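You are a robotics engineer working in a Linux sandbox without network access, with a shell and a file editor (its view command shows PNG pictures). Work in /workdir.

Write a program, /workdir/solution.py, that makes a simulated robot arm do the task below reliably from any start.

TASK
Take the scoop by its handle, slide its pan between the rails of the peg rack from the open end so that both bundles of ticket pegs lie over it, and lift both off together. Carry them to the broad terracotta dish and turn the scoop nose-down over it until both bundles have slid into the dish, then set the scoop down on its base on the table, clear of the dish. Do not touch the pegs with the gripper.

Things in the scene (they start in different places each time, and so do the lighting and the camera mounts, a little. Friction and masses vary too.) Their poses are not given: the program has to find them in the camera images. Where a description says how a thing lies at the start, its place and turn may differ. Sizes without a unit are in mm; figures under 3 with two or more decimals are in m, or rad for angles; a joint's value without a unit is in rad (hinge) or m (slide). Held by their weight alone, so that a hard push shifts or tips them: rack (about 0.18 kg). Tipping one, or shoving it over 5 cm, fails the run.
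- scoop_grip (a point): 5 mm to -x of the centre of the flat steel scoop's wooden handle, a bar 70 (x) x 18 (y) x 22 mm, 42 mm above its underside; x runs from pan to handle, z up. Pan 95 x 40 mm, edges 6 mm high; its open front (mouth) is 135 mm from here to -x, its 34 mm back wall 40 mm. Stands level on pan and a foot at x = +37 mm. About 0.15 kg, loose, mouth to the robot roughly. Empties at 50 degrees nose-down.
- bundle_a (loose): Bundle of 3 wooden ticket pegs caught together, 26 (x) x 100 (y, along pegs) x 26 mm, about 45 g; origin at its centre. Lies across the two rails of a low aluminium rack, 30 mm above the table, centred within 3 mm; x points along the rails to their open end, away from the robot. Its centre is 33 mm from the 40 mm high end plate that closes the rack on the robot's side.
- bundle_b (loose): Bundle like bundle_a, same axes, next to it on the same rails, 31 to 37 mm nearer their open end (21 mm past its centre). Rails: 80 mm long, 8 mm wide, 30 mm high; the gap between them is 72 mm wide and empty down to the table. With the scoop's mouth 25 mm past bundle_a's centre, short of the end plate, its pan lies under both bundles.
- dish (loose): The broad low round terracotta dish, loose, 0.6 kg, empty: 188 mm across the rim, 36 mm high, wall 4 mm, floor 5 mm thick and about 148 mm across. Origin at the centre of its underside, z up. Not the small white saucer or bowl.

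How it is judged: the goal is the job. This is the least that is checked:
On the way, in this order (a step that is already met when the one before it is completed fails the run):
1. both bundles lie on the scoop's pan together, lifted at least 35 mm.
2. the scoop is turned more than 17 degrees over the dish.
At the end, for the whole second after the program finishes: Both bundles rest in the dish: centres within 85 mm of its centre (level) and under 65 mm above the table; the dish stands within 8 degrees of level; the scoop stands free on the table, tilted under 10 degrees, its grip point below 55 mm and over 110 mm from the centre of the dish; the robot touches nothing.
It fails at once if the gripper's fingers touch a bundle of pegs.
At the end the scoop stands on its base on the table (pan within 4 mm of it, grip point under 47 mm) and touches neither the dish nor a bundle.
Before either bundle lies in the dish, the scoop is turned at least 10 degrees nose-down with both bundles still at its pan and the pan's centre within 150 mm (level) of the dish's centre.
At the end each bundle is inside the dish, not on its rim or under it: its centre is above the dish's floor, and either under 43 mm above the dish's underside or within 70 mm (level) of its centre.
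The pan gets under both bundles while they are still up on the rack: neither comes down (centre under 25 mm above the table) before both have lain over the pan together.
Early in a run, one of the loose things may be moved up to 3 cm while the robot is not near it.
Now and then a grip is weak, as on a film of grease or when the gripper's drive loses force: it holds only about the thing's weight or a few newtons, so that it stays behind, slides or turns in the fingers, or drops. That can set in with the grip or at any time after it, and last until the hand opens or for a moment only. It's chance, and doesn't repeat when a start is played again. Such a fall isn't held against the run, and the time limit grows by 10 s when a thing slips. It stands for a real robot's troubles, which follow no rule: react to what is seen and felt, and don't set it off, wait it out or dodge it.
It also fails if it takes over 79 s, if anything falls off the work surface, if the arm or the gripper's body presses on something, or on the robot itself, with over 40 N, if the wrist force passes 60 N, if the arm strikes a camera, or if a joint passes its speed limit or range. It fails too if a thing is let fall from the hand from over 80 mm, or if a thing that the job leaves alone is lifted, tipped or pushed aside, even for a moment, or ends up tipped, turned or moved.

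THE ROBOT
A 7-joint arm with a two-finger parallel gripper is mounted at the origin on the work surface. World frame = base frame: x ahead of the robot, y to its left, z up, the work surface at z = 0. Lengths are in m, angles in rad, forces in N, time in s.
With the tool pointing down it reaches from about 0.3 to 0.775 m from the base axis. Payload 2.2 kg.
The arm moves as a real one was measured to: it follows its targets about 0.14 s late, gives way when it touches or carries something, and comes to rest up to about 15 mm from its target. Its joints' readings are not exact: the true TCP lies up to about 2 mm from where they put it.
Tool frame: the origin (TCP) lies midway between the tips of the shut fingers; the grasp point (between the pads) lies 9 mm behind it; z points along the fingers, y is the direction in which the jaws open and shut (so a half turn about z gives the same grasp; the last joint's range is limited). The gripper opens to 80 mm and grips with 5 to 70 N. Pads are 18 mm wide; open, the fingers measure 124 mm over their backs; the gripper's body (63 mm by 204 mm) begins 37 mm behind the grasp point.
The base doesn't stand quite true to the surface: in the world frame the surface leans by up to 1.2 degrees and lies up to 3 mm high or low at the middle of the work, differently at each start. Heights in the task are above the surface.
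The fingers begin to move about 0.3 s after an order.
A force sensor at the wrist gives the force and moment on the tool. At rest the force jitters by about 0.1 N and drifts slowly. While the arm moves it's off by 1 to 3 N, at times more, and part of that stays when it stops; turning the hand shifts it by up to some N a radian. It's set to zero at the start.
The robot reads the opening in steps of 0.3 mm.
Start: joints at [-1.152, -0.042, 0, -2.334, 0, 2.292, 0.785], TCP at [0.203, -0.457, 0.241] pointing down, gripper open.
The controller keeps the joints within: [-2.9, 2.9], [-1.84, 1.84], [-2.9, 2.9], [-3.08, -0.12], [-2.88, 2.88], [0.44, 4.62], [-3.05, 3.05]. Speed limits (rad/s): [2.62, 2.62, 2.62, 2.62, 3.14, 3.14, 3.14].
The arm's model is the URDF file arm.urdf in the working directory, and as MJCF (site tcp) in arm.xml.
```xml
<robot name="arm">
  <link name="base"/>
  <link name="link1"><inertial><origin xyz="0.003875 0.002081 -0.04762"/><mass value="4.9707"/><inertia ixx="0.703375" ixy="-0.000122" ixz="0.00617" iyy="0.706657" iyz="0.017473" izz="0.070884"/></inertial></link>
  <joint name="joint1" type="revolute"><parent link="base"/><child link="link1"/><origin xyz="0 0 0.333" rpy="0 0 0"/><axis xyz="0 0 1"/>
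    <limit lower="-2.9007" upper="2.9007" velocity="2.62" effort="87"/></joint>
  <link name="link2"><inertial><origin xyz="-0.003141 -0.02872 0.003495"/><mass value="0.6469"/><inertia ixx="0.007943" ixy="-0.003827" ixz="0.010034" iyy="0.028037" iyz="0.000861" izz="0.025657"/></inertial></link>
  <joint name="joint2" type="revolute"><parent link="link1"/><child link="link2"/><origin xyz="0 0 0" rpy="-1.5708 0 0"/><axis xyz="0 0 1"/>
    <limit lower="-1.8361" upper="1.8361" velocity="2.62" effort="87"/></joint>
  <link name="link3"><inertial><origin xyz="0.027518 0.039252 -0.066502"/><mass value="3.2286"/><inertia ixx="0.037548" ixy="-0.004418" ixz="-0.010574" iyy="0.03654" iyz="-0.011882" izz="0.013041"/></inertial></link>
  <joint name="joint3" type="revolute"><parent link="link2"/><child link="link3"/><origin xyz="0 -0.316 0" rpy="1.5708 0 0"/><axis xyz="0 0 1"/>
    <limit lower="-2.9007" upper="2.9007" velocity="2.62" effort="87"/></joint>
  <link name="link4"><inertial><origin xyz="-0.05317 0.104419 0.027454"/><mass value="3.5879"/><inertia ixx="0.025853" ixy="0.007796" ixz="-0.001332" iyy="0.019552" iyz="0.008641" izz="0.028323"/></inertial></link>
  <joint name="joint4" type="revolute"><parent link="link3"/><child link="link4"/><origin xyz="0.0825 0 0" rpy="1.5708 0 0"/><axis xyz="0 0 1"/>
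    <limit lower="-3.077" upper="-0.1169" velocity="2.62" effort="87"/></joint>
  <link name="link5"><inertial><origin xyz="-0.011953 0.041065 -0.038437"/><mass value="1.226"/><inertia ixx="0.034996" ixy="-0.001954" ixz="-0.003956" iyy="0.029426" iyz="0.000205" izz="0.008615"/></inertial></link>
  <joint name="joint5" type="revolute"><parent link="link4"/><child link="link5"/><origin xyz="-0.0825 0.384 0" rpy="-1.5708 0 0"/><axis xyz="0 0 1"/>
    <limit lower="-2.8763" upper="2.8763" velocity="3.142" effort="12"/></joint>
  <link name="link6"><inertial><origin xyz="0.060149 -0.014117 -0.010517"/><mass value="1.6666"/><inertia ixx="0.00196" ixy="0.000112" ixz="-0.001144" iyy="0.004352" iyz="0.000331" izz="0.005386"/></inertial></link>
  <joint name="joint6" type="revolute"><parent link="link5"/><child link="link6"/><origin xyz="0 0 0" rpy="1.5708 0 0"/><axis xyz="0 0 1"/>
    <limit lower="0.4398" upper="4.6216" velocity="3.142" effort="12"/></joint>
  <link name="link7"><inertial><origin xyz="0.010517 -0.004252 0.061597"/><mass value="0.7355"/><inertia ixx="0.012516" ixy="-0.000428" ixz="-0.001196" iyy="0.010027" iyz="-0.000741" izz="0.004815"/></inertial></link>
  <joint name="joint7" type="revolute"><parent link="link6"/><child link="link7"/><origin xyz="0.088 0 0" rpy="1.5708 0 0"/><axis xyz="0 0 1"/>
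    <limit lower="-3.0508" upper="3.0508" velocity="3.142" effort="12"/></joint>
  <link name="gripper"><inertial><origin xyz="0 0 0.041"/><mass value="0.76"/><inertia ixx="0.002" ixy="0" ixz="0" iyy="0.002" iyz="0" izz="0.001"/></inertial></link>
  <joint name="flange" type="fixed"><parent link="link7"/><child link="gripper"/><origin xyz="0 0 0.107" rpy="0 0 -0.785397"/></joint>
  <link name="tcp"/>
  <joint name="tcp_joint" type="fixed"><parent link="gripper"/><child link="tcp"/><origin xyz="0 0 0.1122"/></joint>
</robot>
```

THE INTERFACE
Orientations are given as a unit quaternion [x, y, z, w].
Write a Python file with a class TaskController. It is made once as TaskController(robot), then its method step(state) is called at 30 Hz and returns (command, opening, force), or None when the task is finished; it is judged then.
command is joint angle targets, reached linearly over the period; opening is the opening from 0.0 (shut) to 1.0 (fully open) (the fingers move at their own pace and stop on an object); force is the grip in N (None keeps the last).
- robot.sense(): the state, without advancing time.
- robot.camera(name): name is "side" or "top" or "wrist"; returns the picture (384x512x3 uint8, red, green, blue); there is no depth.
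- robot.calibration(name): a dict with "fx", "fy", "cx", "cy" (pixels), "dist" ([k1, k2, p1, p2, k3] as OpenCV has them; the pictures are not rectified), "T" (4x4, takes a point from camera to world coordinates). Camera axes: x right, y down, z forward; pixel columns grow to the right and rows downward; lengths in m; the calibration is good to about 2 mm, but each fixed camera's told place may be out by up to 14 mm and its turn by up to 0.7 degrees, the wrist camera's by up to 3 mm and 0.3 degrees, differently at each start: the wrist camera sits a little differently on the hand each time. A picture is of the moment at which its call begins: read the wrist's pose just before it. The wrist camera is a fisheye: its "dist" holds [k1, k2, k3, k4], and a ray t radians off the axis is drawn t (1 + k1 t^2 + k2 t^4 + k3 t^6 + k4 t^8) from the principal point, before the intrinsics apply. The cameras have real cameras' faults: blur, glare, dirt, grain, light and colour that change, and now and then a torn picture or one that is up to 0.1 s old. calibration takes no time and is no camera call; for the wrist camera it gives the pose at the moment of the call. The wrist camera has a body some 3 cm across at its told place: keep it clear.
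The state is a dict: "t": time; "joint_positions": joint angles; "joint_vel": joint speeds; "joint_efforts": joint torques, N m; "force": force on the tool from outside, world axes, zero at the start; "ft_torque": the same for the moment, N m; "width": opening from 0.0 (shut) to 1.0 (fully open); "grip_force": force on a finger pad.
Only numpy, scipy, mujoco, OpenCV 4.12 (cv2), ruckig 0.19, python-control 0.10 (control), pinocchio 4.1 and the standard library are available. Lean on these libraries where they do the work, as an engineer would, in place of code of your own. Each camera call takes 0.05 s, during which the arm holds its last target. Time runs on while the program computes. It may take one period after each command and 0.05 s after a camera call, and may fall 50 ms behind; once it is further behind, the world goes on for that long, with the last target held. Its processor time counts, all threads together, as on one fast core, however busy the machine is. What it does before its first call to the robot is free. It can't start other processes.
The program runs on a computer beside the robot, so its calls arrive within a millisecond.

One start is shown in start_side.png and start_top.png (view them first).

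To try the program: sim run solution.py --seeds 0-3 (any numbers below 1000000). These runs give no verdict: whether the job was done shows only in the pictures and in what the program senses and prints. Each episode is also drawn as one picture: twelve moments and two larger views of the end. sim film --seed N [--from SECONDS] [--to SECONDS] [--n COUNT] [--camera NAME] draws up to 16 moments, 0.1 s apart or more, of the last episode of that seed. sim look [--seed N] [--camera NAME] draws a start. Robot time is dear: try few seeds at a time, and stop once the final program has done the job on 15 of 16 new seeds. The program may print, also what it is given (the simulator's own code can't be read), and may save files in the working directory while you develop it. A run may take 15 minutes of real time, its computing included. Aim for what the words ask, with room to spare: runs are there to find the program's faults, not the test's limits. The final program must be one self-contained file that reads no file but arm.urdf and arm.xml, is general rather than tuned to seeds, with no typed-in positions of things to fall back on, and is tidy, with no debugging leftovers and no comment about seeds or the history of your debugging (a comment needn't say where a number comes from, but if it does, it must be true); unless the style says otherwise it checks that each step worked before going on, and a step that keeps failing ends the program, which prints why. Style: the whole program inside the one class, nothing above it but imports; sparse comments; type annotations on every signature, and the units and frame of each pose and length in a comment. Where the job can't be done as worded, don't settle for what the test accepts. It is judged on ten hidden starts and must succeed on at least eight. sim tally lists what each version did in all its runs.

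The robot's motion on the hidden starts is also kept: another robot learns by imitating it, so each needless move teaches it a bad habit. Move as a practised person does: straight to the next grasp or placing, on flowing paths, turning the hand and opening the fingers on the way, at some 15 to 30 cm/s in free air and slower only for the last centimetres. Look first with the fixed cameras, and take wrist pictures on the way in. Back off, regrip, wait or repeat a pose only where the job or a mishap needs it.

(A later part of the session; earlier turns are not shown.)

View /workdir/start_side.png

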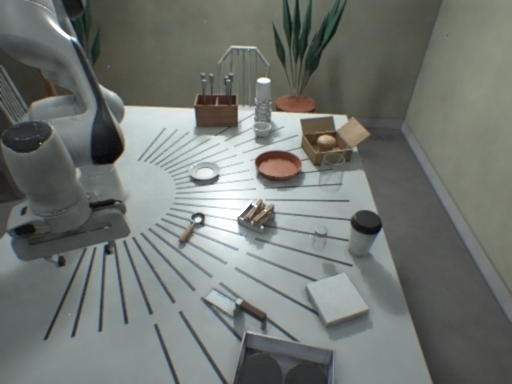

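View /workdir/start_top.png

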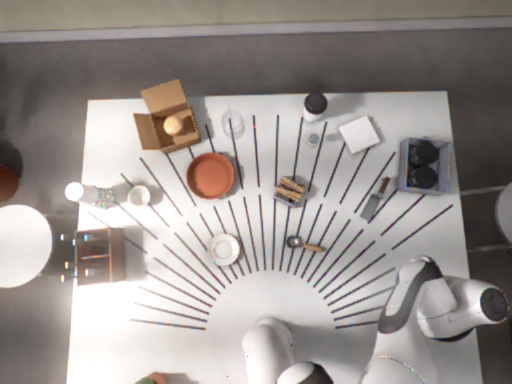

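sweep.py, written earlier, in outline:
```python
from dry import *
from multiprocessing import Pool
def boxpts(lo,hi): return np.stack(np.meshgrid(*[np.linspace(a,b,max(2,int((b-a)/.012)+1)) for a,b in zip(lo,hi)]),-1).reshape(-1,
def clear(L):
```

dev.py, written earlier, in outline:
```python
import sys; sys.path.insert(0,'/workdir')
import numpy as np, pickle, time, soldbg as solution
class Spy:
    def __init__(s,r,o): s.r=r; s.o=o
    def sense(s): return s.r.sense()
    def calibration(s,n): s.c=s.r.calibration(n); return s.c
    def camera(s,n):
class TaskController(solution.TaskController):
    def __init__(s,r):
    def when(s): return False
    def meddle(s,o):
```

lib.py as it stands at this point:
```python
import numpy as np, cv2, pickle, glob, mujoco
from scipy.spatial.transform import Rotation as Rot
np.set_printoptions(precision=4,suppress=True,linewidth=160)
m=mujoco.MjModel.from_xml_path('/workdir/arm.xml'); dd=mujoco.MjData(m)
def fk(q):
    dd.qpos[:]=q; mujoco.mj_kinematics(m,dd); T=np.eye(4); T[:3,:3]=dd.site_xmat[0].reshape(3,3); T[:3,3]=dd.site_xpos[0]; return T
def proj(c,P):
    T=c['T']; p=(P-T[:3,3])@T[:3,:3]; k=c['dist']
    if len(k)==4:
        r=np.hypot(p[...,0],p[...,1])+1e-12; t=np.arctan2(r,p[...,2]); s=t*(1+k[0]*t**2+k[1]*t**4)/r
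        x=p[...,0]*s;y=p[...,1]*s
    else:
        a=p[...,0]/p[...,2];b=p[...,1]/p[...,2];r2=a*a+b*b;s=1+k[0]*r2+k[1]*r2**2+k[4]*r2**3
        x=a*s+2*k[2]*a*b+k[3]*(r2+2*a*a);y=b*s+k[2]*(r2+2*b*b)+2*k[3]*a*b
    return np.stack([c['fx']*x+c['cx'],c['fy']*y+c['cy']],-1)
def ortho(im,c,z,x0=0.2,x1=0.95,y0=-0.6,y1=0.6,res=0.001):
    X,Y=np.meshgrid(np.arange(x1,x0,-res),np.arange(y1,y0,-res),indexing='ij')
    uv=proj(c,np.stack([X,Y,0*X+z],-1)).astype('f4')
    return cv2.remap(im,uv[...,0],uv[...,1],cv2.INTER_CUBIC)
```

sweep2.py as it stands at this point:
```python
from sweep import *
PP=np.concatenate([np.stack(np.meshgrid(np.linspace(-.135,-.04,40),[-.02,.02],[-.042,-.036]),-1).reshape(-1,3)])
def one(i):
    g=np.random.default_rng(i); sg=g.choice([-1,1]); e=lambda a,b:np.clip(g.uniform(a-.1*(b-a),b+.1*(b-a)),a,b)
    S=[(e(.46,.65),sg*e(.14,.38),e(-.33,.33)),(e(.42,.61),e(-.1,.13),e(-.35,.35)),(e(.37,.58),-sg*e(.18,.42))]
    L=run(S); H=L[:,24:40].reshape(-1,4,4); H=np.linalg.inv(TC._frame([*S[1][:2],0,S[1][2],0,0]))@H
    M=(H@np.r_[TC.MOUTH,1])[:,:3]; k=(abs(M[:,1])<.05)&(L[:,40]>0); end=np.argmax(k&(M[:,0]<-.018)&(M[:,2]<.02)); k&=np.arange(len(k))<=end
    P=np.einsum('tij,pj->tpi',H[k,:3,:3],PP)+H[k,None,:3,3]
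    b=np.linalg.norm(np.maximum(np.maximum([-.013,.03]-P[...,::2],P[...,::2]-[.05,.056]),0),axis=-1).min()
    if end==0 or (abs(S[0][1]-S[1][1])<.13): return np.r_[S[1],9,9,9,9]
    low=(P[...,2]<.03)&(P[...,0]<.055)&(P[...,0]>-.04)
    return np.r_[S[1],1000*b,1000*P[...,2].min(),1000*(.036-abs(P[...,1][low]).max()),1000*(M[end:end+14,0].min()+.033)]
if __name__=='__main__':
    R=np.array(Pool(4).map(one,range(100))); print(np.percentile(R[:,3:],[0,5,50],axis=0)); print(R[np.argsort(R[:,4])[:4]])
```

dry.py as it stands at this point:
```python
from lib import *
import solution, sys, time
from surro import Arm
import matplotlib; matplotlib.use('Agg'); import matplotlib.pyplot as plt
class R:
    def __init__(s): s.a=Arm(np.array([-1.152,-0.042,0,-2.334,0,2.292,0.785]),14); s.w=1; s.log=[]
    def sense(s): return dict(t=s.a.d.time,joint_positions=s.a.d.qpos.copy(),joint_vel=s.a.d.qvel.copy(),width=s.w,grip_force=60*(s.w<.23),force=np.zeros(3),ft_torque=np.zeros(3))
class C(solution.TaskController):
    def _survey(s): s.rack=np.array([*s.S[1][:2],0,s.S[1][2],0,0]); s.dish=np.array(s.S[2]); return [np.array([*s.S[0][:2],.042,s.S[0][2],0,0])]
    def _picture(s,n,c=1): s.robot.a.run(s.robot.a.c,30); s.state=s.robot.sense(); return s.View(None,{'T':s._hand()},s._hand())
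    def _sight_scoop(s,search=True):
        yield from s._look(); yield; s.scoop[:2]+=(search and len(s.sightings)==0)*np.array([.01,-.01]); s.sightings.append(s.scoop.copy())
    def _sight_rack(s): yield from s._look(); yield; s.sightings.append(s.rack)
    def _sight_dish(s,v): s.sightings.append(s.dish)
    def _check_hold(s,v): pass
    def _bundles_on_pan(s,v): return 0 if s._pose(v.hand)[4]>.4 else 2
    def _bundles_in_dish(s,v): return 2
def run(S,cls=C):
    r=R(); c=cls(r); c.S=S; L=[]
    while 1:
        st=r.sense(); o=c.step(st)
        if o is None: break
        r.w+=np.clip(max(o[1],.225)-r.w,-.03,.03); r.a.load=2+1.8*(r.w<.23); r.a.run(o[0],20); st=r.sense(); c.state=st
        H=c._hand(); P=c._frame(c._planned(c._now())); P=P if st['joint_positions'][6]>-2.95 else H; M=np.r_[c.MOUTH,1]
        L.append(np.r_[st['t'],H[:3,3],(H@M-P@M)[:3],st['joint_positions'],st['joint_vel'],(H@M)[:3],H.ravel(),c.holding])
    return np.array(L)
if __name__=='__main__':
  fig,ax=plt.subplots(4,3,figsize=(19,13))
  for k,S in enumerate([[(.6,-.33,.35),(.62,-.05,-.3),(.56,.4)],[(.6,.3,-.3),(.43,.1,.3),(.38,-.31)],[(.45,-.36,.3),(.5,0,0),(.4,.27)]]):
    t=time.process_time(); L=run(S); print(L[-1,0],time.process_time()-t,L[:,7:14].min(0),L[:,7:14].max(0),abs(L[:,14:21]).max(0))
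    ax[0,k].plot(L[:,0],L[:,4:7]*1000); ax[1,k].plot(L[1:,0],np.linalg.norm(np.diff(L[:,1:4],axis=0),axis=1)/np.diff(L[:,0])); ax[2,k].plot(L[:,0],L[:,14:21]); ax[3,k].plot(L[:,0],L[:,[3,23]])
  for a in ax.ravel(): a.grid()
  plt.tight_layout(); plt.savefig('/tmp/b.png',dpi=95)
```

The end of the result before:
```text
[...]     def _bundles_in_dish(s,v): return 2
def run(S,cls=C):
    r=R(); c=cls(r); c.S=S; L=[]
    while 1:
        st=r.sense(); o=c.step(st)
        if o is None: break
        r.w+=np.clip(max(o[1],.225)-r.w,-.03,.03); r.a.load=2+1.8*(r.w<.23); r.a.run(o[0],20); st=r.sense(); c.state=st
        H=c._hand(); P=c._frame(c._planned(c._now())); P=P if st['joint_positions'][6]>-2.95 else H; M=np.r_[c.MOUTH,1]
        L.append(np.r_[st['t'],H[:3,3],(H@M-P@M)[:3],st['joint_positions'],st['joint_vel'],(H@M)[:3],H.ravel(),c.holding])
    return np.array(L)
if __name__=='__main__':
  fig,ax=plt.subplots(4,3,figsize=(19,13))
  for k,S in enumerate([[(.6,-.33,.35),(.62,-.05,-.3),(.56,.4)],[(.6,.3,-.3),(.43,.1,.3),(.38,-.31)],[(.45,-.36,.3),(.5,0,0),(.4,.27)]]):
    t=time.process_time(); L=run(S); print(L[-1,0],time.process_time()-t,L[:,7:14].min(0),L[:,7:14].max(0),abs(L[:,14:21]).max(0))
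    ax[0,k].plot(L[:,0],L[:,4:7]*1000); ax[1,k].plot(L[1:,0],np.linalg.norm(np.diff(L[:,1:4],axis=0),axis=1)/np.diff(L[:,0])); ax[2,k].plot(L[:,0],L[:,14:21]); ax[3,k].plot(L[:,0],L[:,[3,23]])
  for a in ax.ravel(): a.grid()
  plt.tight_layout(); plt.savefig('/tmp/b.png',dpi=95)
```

```bash
cd /workdir && sed -i 's/def _sight_scoop(s,search=True):/def _sight_scoop(s,search=True,least=0):/' dry.py && cat > sweep3.py <<'E'
from sweep import *
PP=np.concatenate([np.stack(np.meshgrid(np.linspace(-.135,-.04,40),[-.02,.02],[-.042,-.036]),-1).reshape(-1,3)])
FT=np.stack(np.meshgrid([.0,.02,.04],[-.009,.009],[-.042,-.02,0,.011]),-1).reshape(-1,3)
def one(i):
    g=np.random.default_rng(i); sg=g.choice([-1,1]); e=lambda a,b:np.clip(g.uniform(a-.1*(b-a),b+.1*(b-a)),a,b)
    S=[(e(.46,.65),sg*e(.25,.38),e(-.33,.33)),(e(.52,.575),e(-.1,.11),e(-.37,.37)),(e(.37,.6),-sg*e(.18,.42))]
    L=run(S); W=L[:,24:40].reshape(-1,4,4); H=np.linalg.inv(TC._frame([*S[1][:2],0,S[1][2],0,0]))@W
    M=(H@np.r_[TC.MOUTH,1])[:,:3]; k=(abs(M[:,1])<.05)&(L[:,40]>0); end=np.argmax(k&(M[:,0]<-.016)&(M[:,2]<.02)); k&=np.arange(len(k))<=end
    P=np.einsum('tij,pj->tpi',H[k,:3,:3],PP)+H[k,None,:3,3]
    b=np.linalg.norm(np.maximum(np.maximum([-.013,.03]-P[...,::2],P[...,::2]-[.05,.056]),0),axis=-1).min()
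    low=(P[...,2]<.03)&(P[...,0]<.055)&(P[...,0]>-.04)
    Q=np.einsum('tij,pj->tpi',H[end:end+25,:3,:3],PP)+H[end:end+25,None,:3,3]
    F=(np.einsum('tij,pj->tpi',W[:,:3,:3],FT)+W[:,None,:3,3]).reshape(-1,3)
    cl=[np.maximum(np.linalg.norm(F[:,:2]-c,axis=1)-r,F[:,2]-h).min() for c,r,h in (((.765,.13),.037,.118),((.729,-.175),.022,.078),((.814,-.183),.045,.127))]
    return np.r_[S[1],1000*b,1000*P[...,2].min(),1000*(.036-abs(P[...,1][low]).max()),1000*(Q[...,0][Q[...,2]<.04].min()+.033),1000*np.array(cl),(abs(L[:,14:21])/[2.62,2.62,2.62,2.62,3.14,3.14,3.14]).max(),1000*abs(L[:,4:7]).max()]
if __name__=='__main__':
    R=np.array(Pool(4).map(one,range(160))); print(np.percentile(R[:,3:],[0,5,50,100],axis=0).round(2)); print(R[R[:,7:10].min(1)<2].round(2))
E
OMP_NUM_THREADS=1 python sweep3.py
```

```text
[[  3.52  -1.22   5.15   6.9  -18.36  10.69  13.95   0.5    2.45]
 [  4.46   0.65   5.9    7.52  -3.16  40.34  27.91   0.5    3.1 ]
 [  7.     3.1   12.07   8.74  20.55  50.89  84.58   0.56   3.39]
 [ 11.47   3.99  15.71  10.28 122.09 118.95 175.     0.67   8.86]]
[[  0.57   0.11   0.09   3.52  -0.42   5.84   7.96  -4.46  54.77  68.12   0.51   5.6 ]
 [  0.56   0.11   0.32   5.48   2.73   5.78   7.22 -18.36  70.78 129.14   0.57   3.39]
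 [  0.54   0.11   0.31   6.09   3.21   6.74   7.84  -4.38  52.11  22.33   0.51   3.36]
 [  0.56   0.11   0.37   5.67   3.77   6.49   7.99 -17.53  55.28  82.45   0.51   3.4 ]
 [  0.55   0.08   0.34   6.88   3.64   7.73   7.33  -3.1   44.11  58.33   0.61   3.31]
 [  0.54   0.11   0.37   6.6    3.43   7.3    7.28  -1.8   46.58  69.97   0.59   3.11]
 [  0.57   0.07   0.37   5.24   3.53   5.91   8.09 -15.33  54.38  57.43   0.5    3.36]
 [  0.54   0.08   0.37   7.95   3.69   7.9    7.52  -1.72 113.68 172.9    0.55   3.37]
 [  0.55   0.11   0.25   5.52   2.23   5.41   7.86  -8.34  57.74  86.78   0.51   3.45]
 [  0.53   0.11   0.33   7.43   2.65   8.08   6.98  -0.58  58.93 118.48   0.6    3.19]
 [  0.53   0.08   0.37   9.89   3.11   9.43   8.23  -0.76 109.41 164.08   0.65   2.45]
 [  0.52   0.08   0.25  10.7    3.18  10.64   8.41   0.63  50.17 109.91   0.63   3.46]
 [  0.57   0.08   0.36   6.12   3.38   6.39   8.11 -17.6   55.33 114.61   0.52   3.36]
 [  0.54   0.11   0.32   6.63   2.74   6.76   6.9   -2.28  46.56  96.16   0.59   3.14]
 [  0.55   0.08   0.37   6.18   3.48   7.36   7.96  -4.94  77.02 137.58   0.53   3.36]
 [  0.53   0.07   0.37   9.44   3.28   9.22   8.85   1.15  58.94  74.89   0.51   3.36]]
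```

```bash
cd /workdir && cp dev.py dev_l.py && echo "# b" >> dev_l.py && sim run dev_l.py --seeds 402-402 | tee /tmp/o.txt; sim tally | tail -2;  n=$(grep -o 'saved [0-9]*' /tmp/o.txt | tail -c 5); python show.py $n 7 14; cp /tmp/a.png /tmp/a8.png; sim film --seed 401 --from 0 --to 24 --n 16 --camera side >/dev/null; cp $(ls -t pics/part* | head -1) /tmp/f.png
```

View /tmp/a8.png

View /tmp/f.png

```text
seed 402: ran (28.41 s, 0.34 s of it while the program computed)
  peaks (forces smoothed over 0.04 s; joint_speed as a share of its limit): {'wrist_N': 3.38, 'joint_speed': 0.65}
  printed:
    At 6.1 s the grip has lost its force
    saved 1799228244359642894 poured  [ 0.5241 -0.2682  0.048   0.2666  0.      0.    ] [ 0.5765  0.0816  0.005  -0.0012  0.      0.    ] [0.594 0.3  ] [ 0.0002  0.     -0.0005  0.     -0.0033  0.    ]
seed 402 drawn, picture: /workdir/pics/film_82_402.png
1 run
version 22, dev_l.py: 1 runs, on seeds 402; peak wrist force 3 N, highest fall 64 mm, largest shift of a thing to be left alone 0 mm
The program as it stands hasn't run.
```

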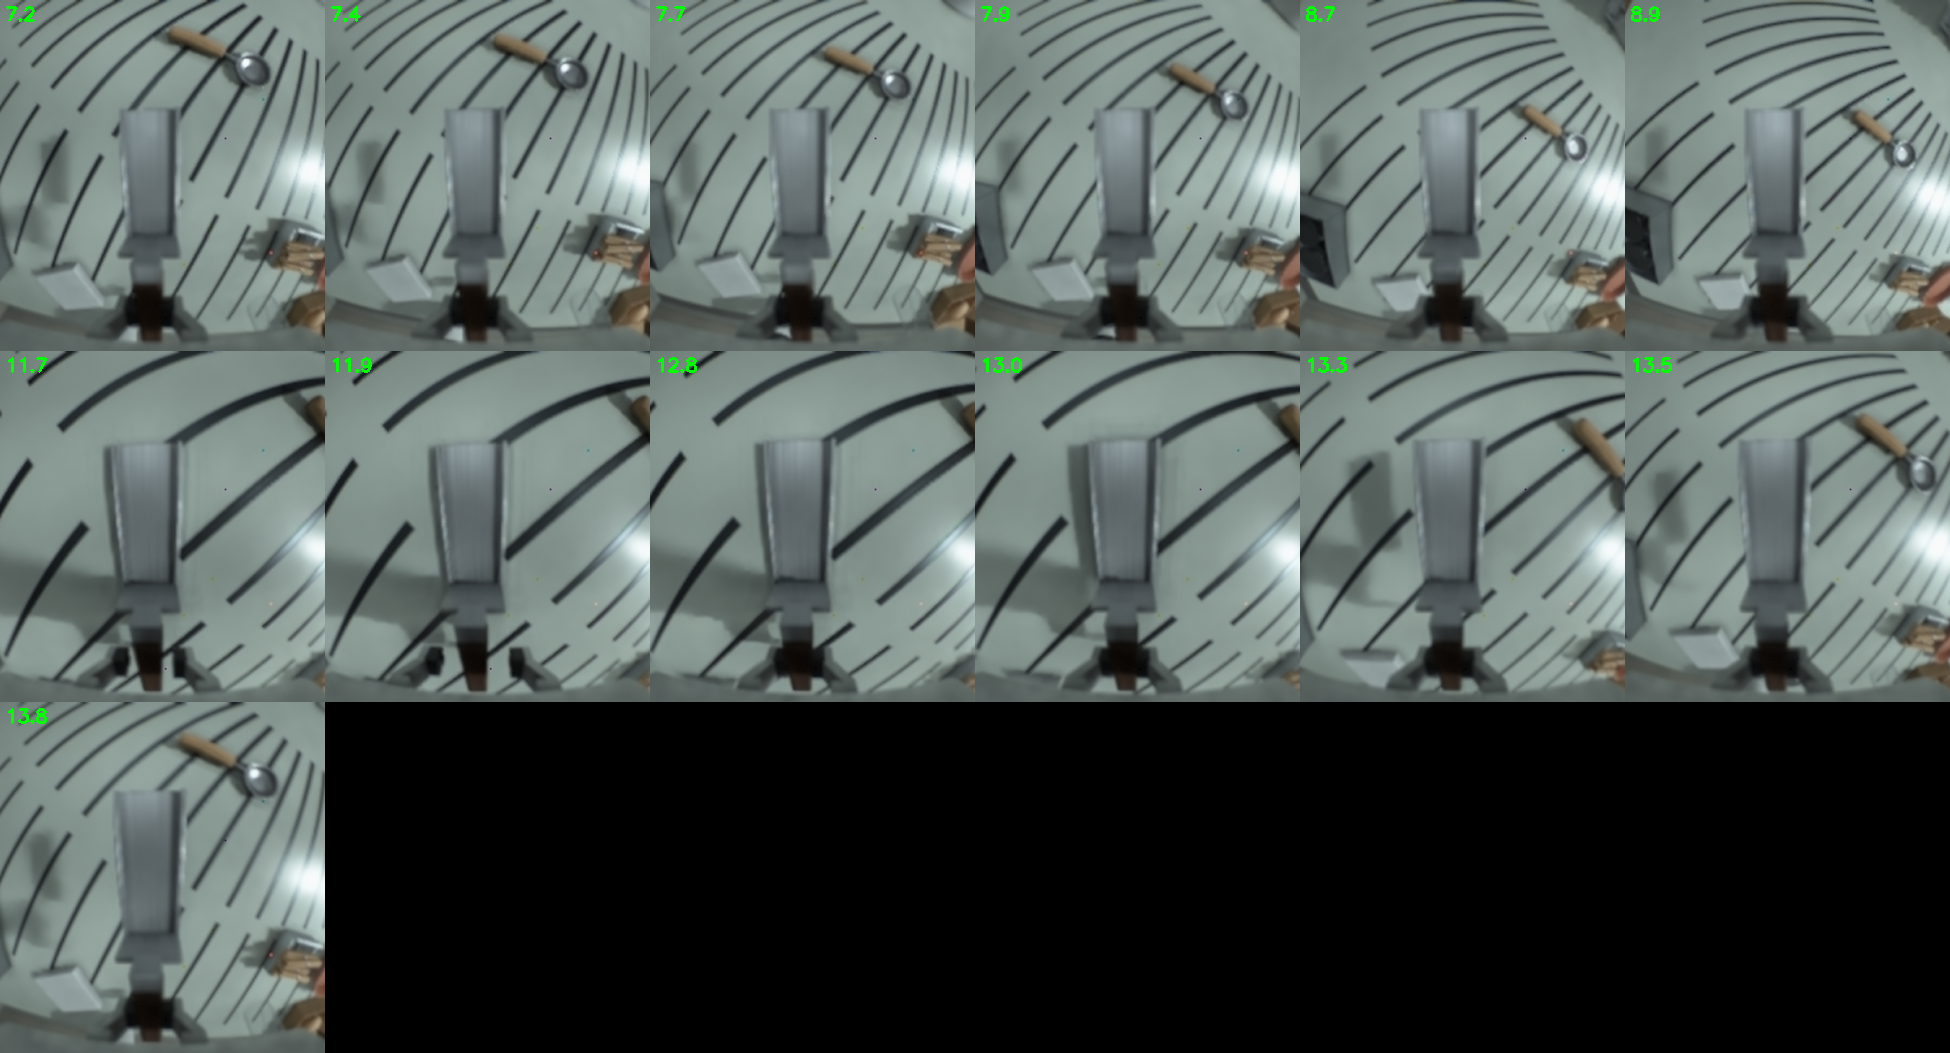

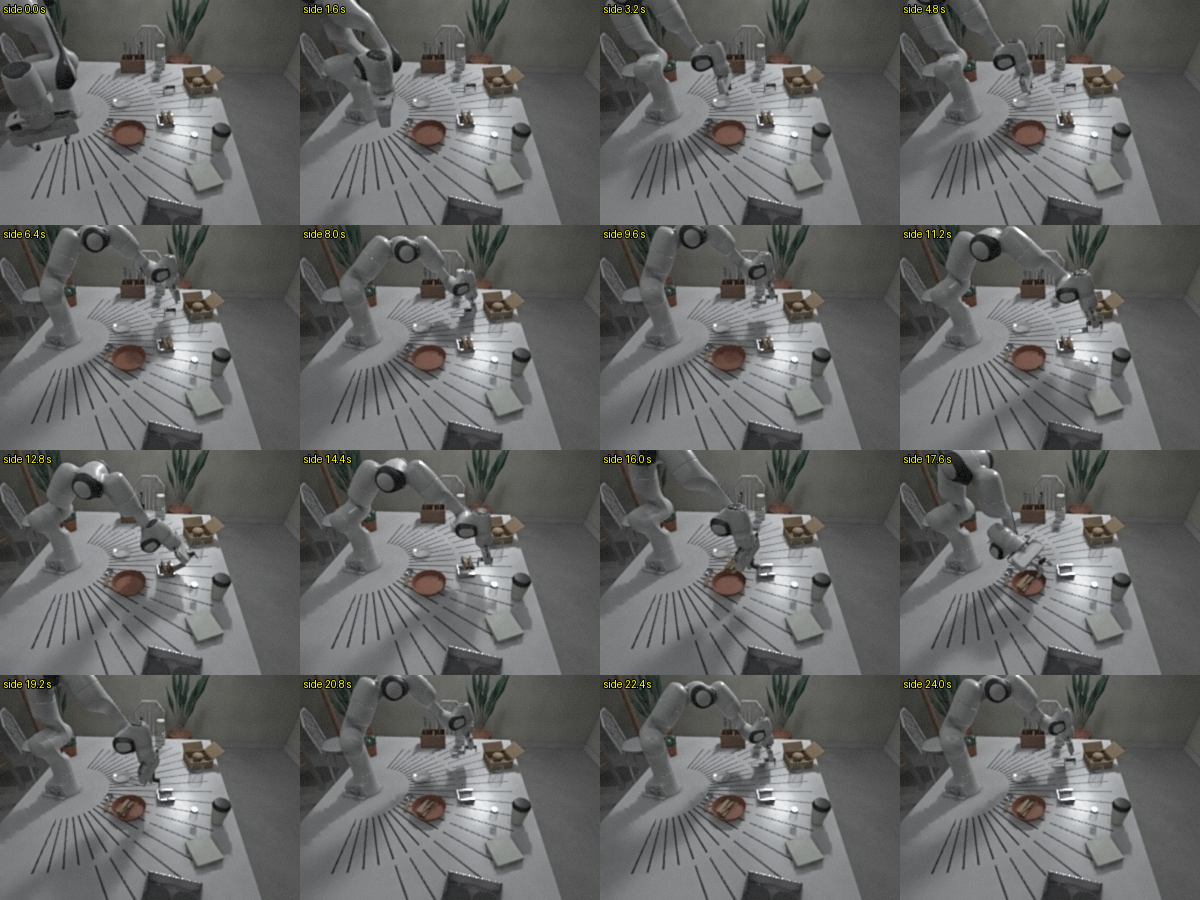

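```bash
cd /workdir && cat > probe2.py <<'E'
import sys; sys.path.insert(0,'/workdir')
import dev, numpy as np
class TaskController(dev.TaskController):
    def _job(s):
        s.joints=np.array(s.state['joint_positions']); c=s._survey(); s.scoop=c[0]
        print(np.round(s.dbgS,2),[x[[0,1,3]].round(2).tolist() for x in c])
        return; yield
E
sim run probe2.py --seeds 401-401 | grep -v drawn; python - <<'E'
from lib import *
d=pickle.load(open(sorted(glob.glob('data/r_*.pkl'))[-1],'rb'))
cv2.imwrite('/tmp/f.png',np.hstack([cv2.resize(p[0],None,fx=2,fy=2,interpolation=cv2.INTER_CUBIC) for p in (d['pics'][0],d['pics'][2])])[...,::-1])
E
ls data | head -40
```

View /tmp/f.png

```text
seed 401: ran (1.77 s, 0.33 s of it while the program computed)
  peaks (forces smoothed over 0.04 s; joint_speed as a share of its limit): {'wrist_N': 0.06, 'joint_speed': 0.0}
  printed:
    [0.88 0.55 0.86 0.8  0.79 0.77] [[0.39, 0.11, 0.0], [0.6, 0.3, 0.31], [0.36, 0.49, -0.42], [0.58, 0.48, 0.31]]
    saved 1799228261998700978 empty  [0.386 0.108 0.042 0.    0.    0.   ] [ 0.574  -0.032   0.      0.3142  0.      0.    ] [ 0.394 -0.148] [ 0.  0.  0.  0. -0.  0.]
1 run
r_1799223564849768127.pkl
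r_1799223566612367134.pkl
r_1799223745304452871.pkl
r_1799223747812048914.pkl
r_1799223749231702626.pkl
r_1799223753717012736.pkl
r_1799224778391249244.pkl
r_1799224922806528602.pkl
r_1799226174047658556.pkl
r_1799226214027340720.pkl
r_1799226214827365108.pkl
r_1799226299207456652.pkl
r_1799226336218932626.pkl
r_1799226388100485122.pkl
r_1799226533979825005.pkl
r_1799226575000239932.pkl
r_1799226633669118634.pkl
r_1799226757171750420.pkl
r_1799226813556648744.pkl
r_1799227140245013138.pkl
r_1799227210237833809.pkl
r_1799227333335819895.pkl
r_1799227396107873520.pkl
r_1799227525676748694.pkl
r_1799227623566599147.pkl
r_1799227692765594959.pkl
r_1799227753740489611.pkl
r_1799228244359642894.pkl
r_1799228261998700978.pkl
s0_1799222260861928858.pkl
s0_1799222261579937474.pkl
s0_1799222382110799201.pkl
s0_1799222382209683501.pkl
s0_1799222382250018433.pkl
s0_1799222382500460022.pkl
s0_1799222387926761501.pkl
s0_1799222388329681638.pkl
s0_1799222388594317518.pkl
s0_1799222388709324897.pkl
s0_1799222395156007624.pkl
```

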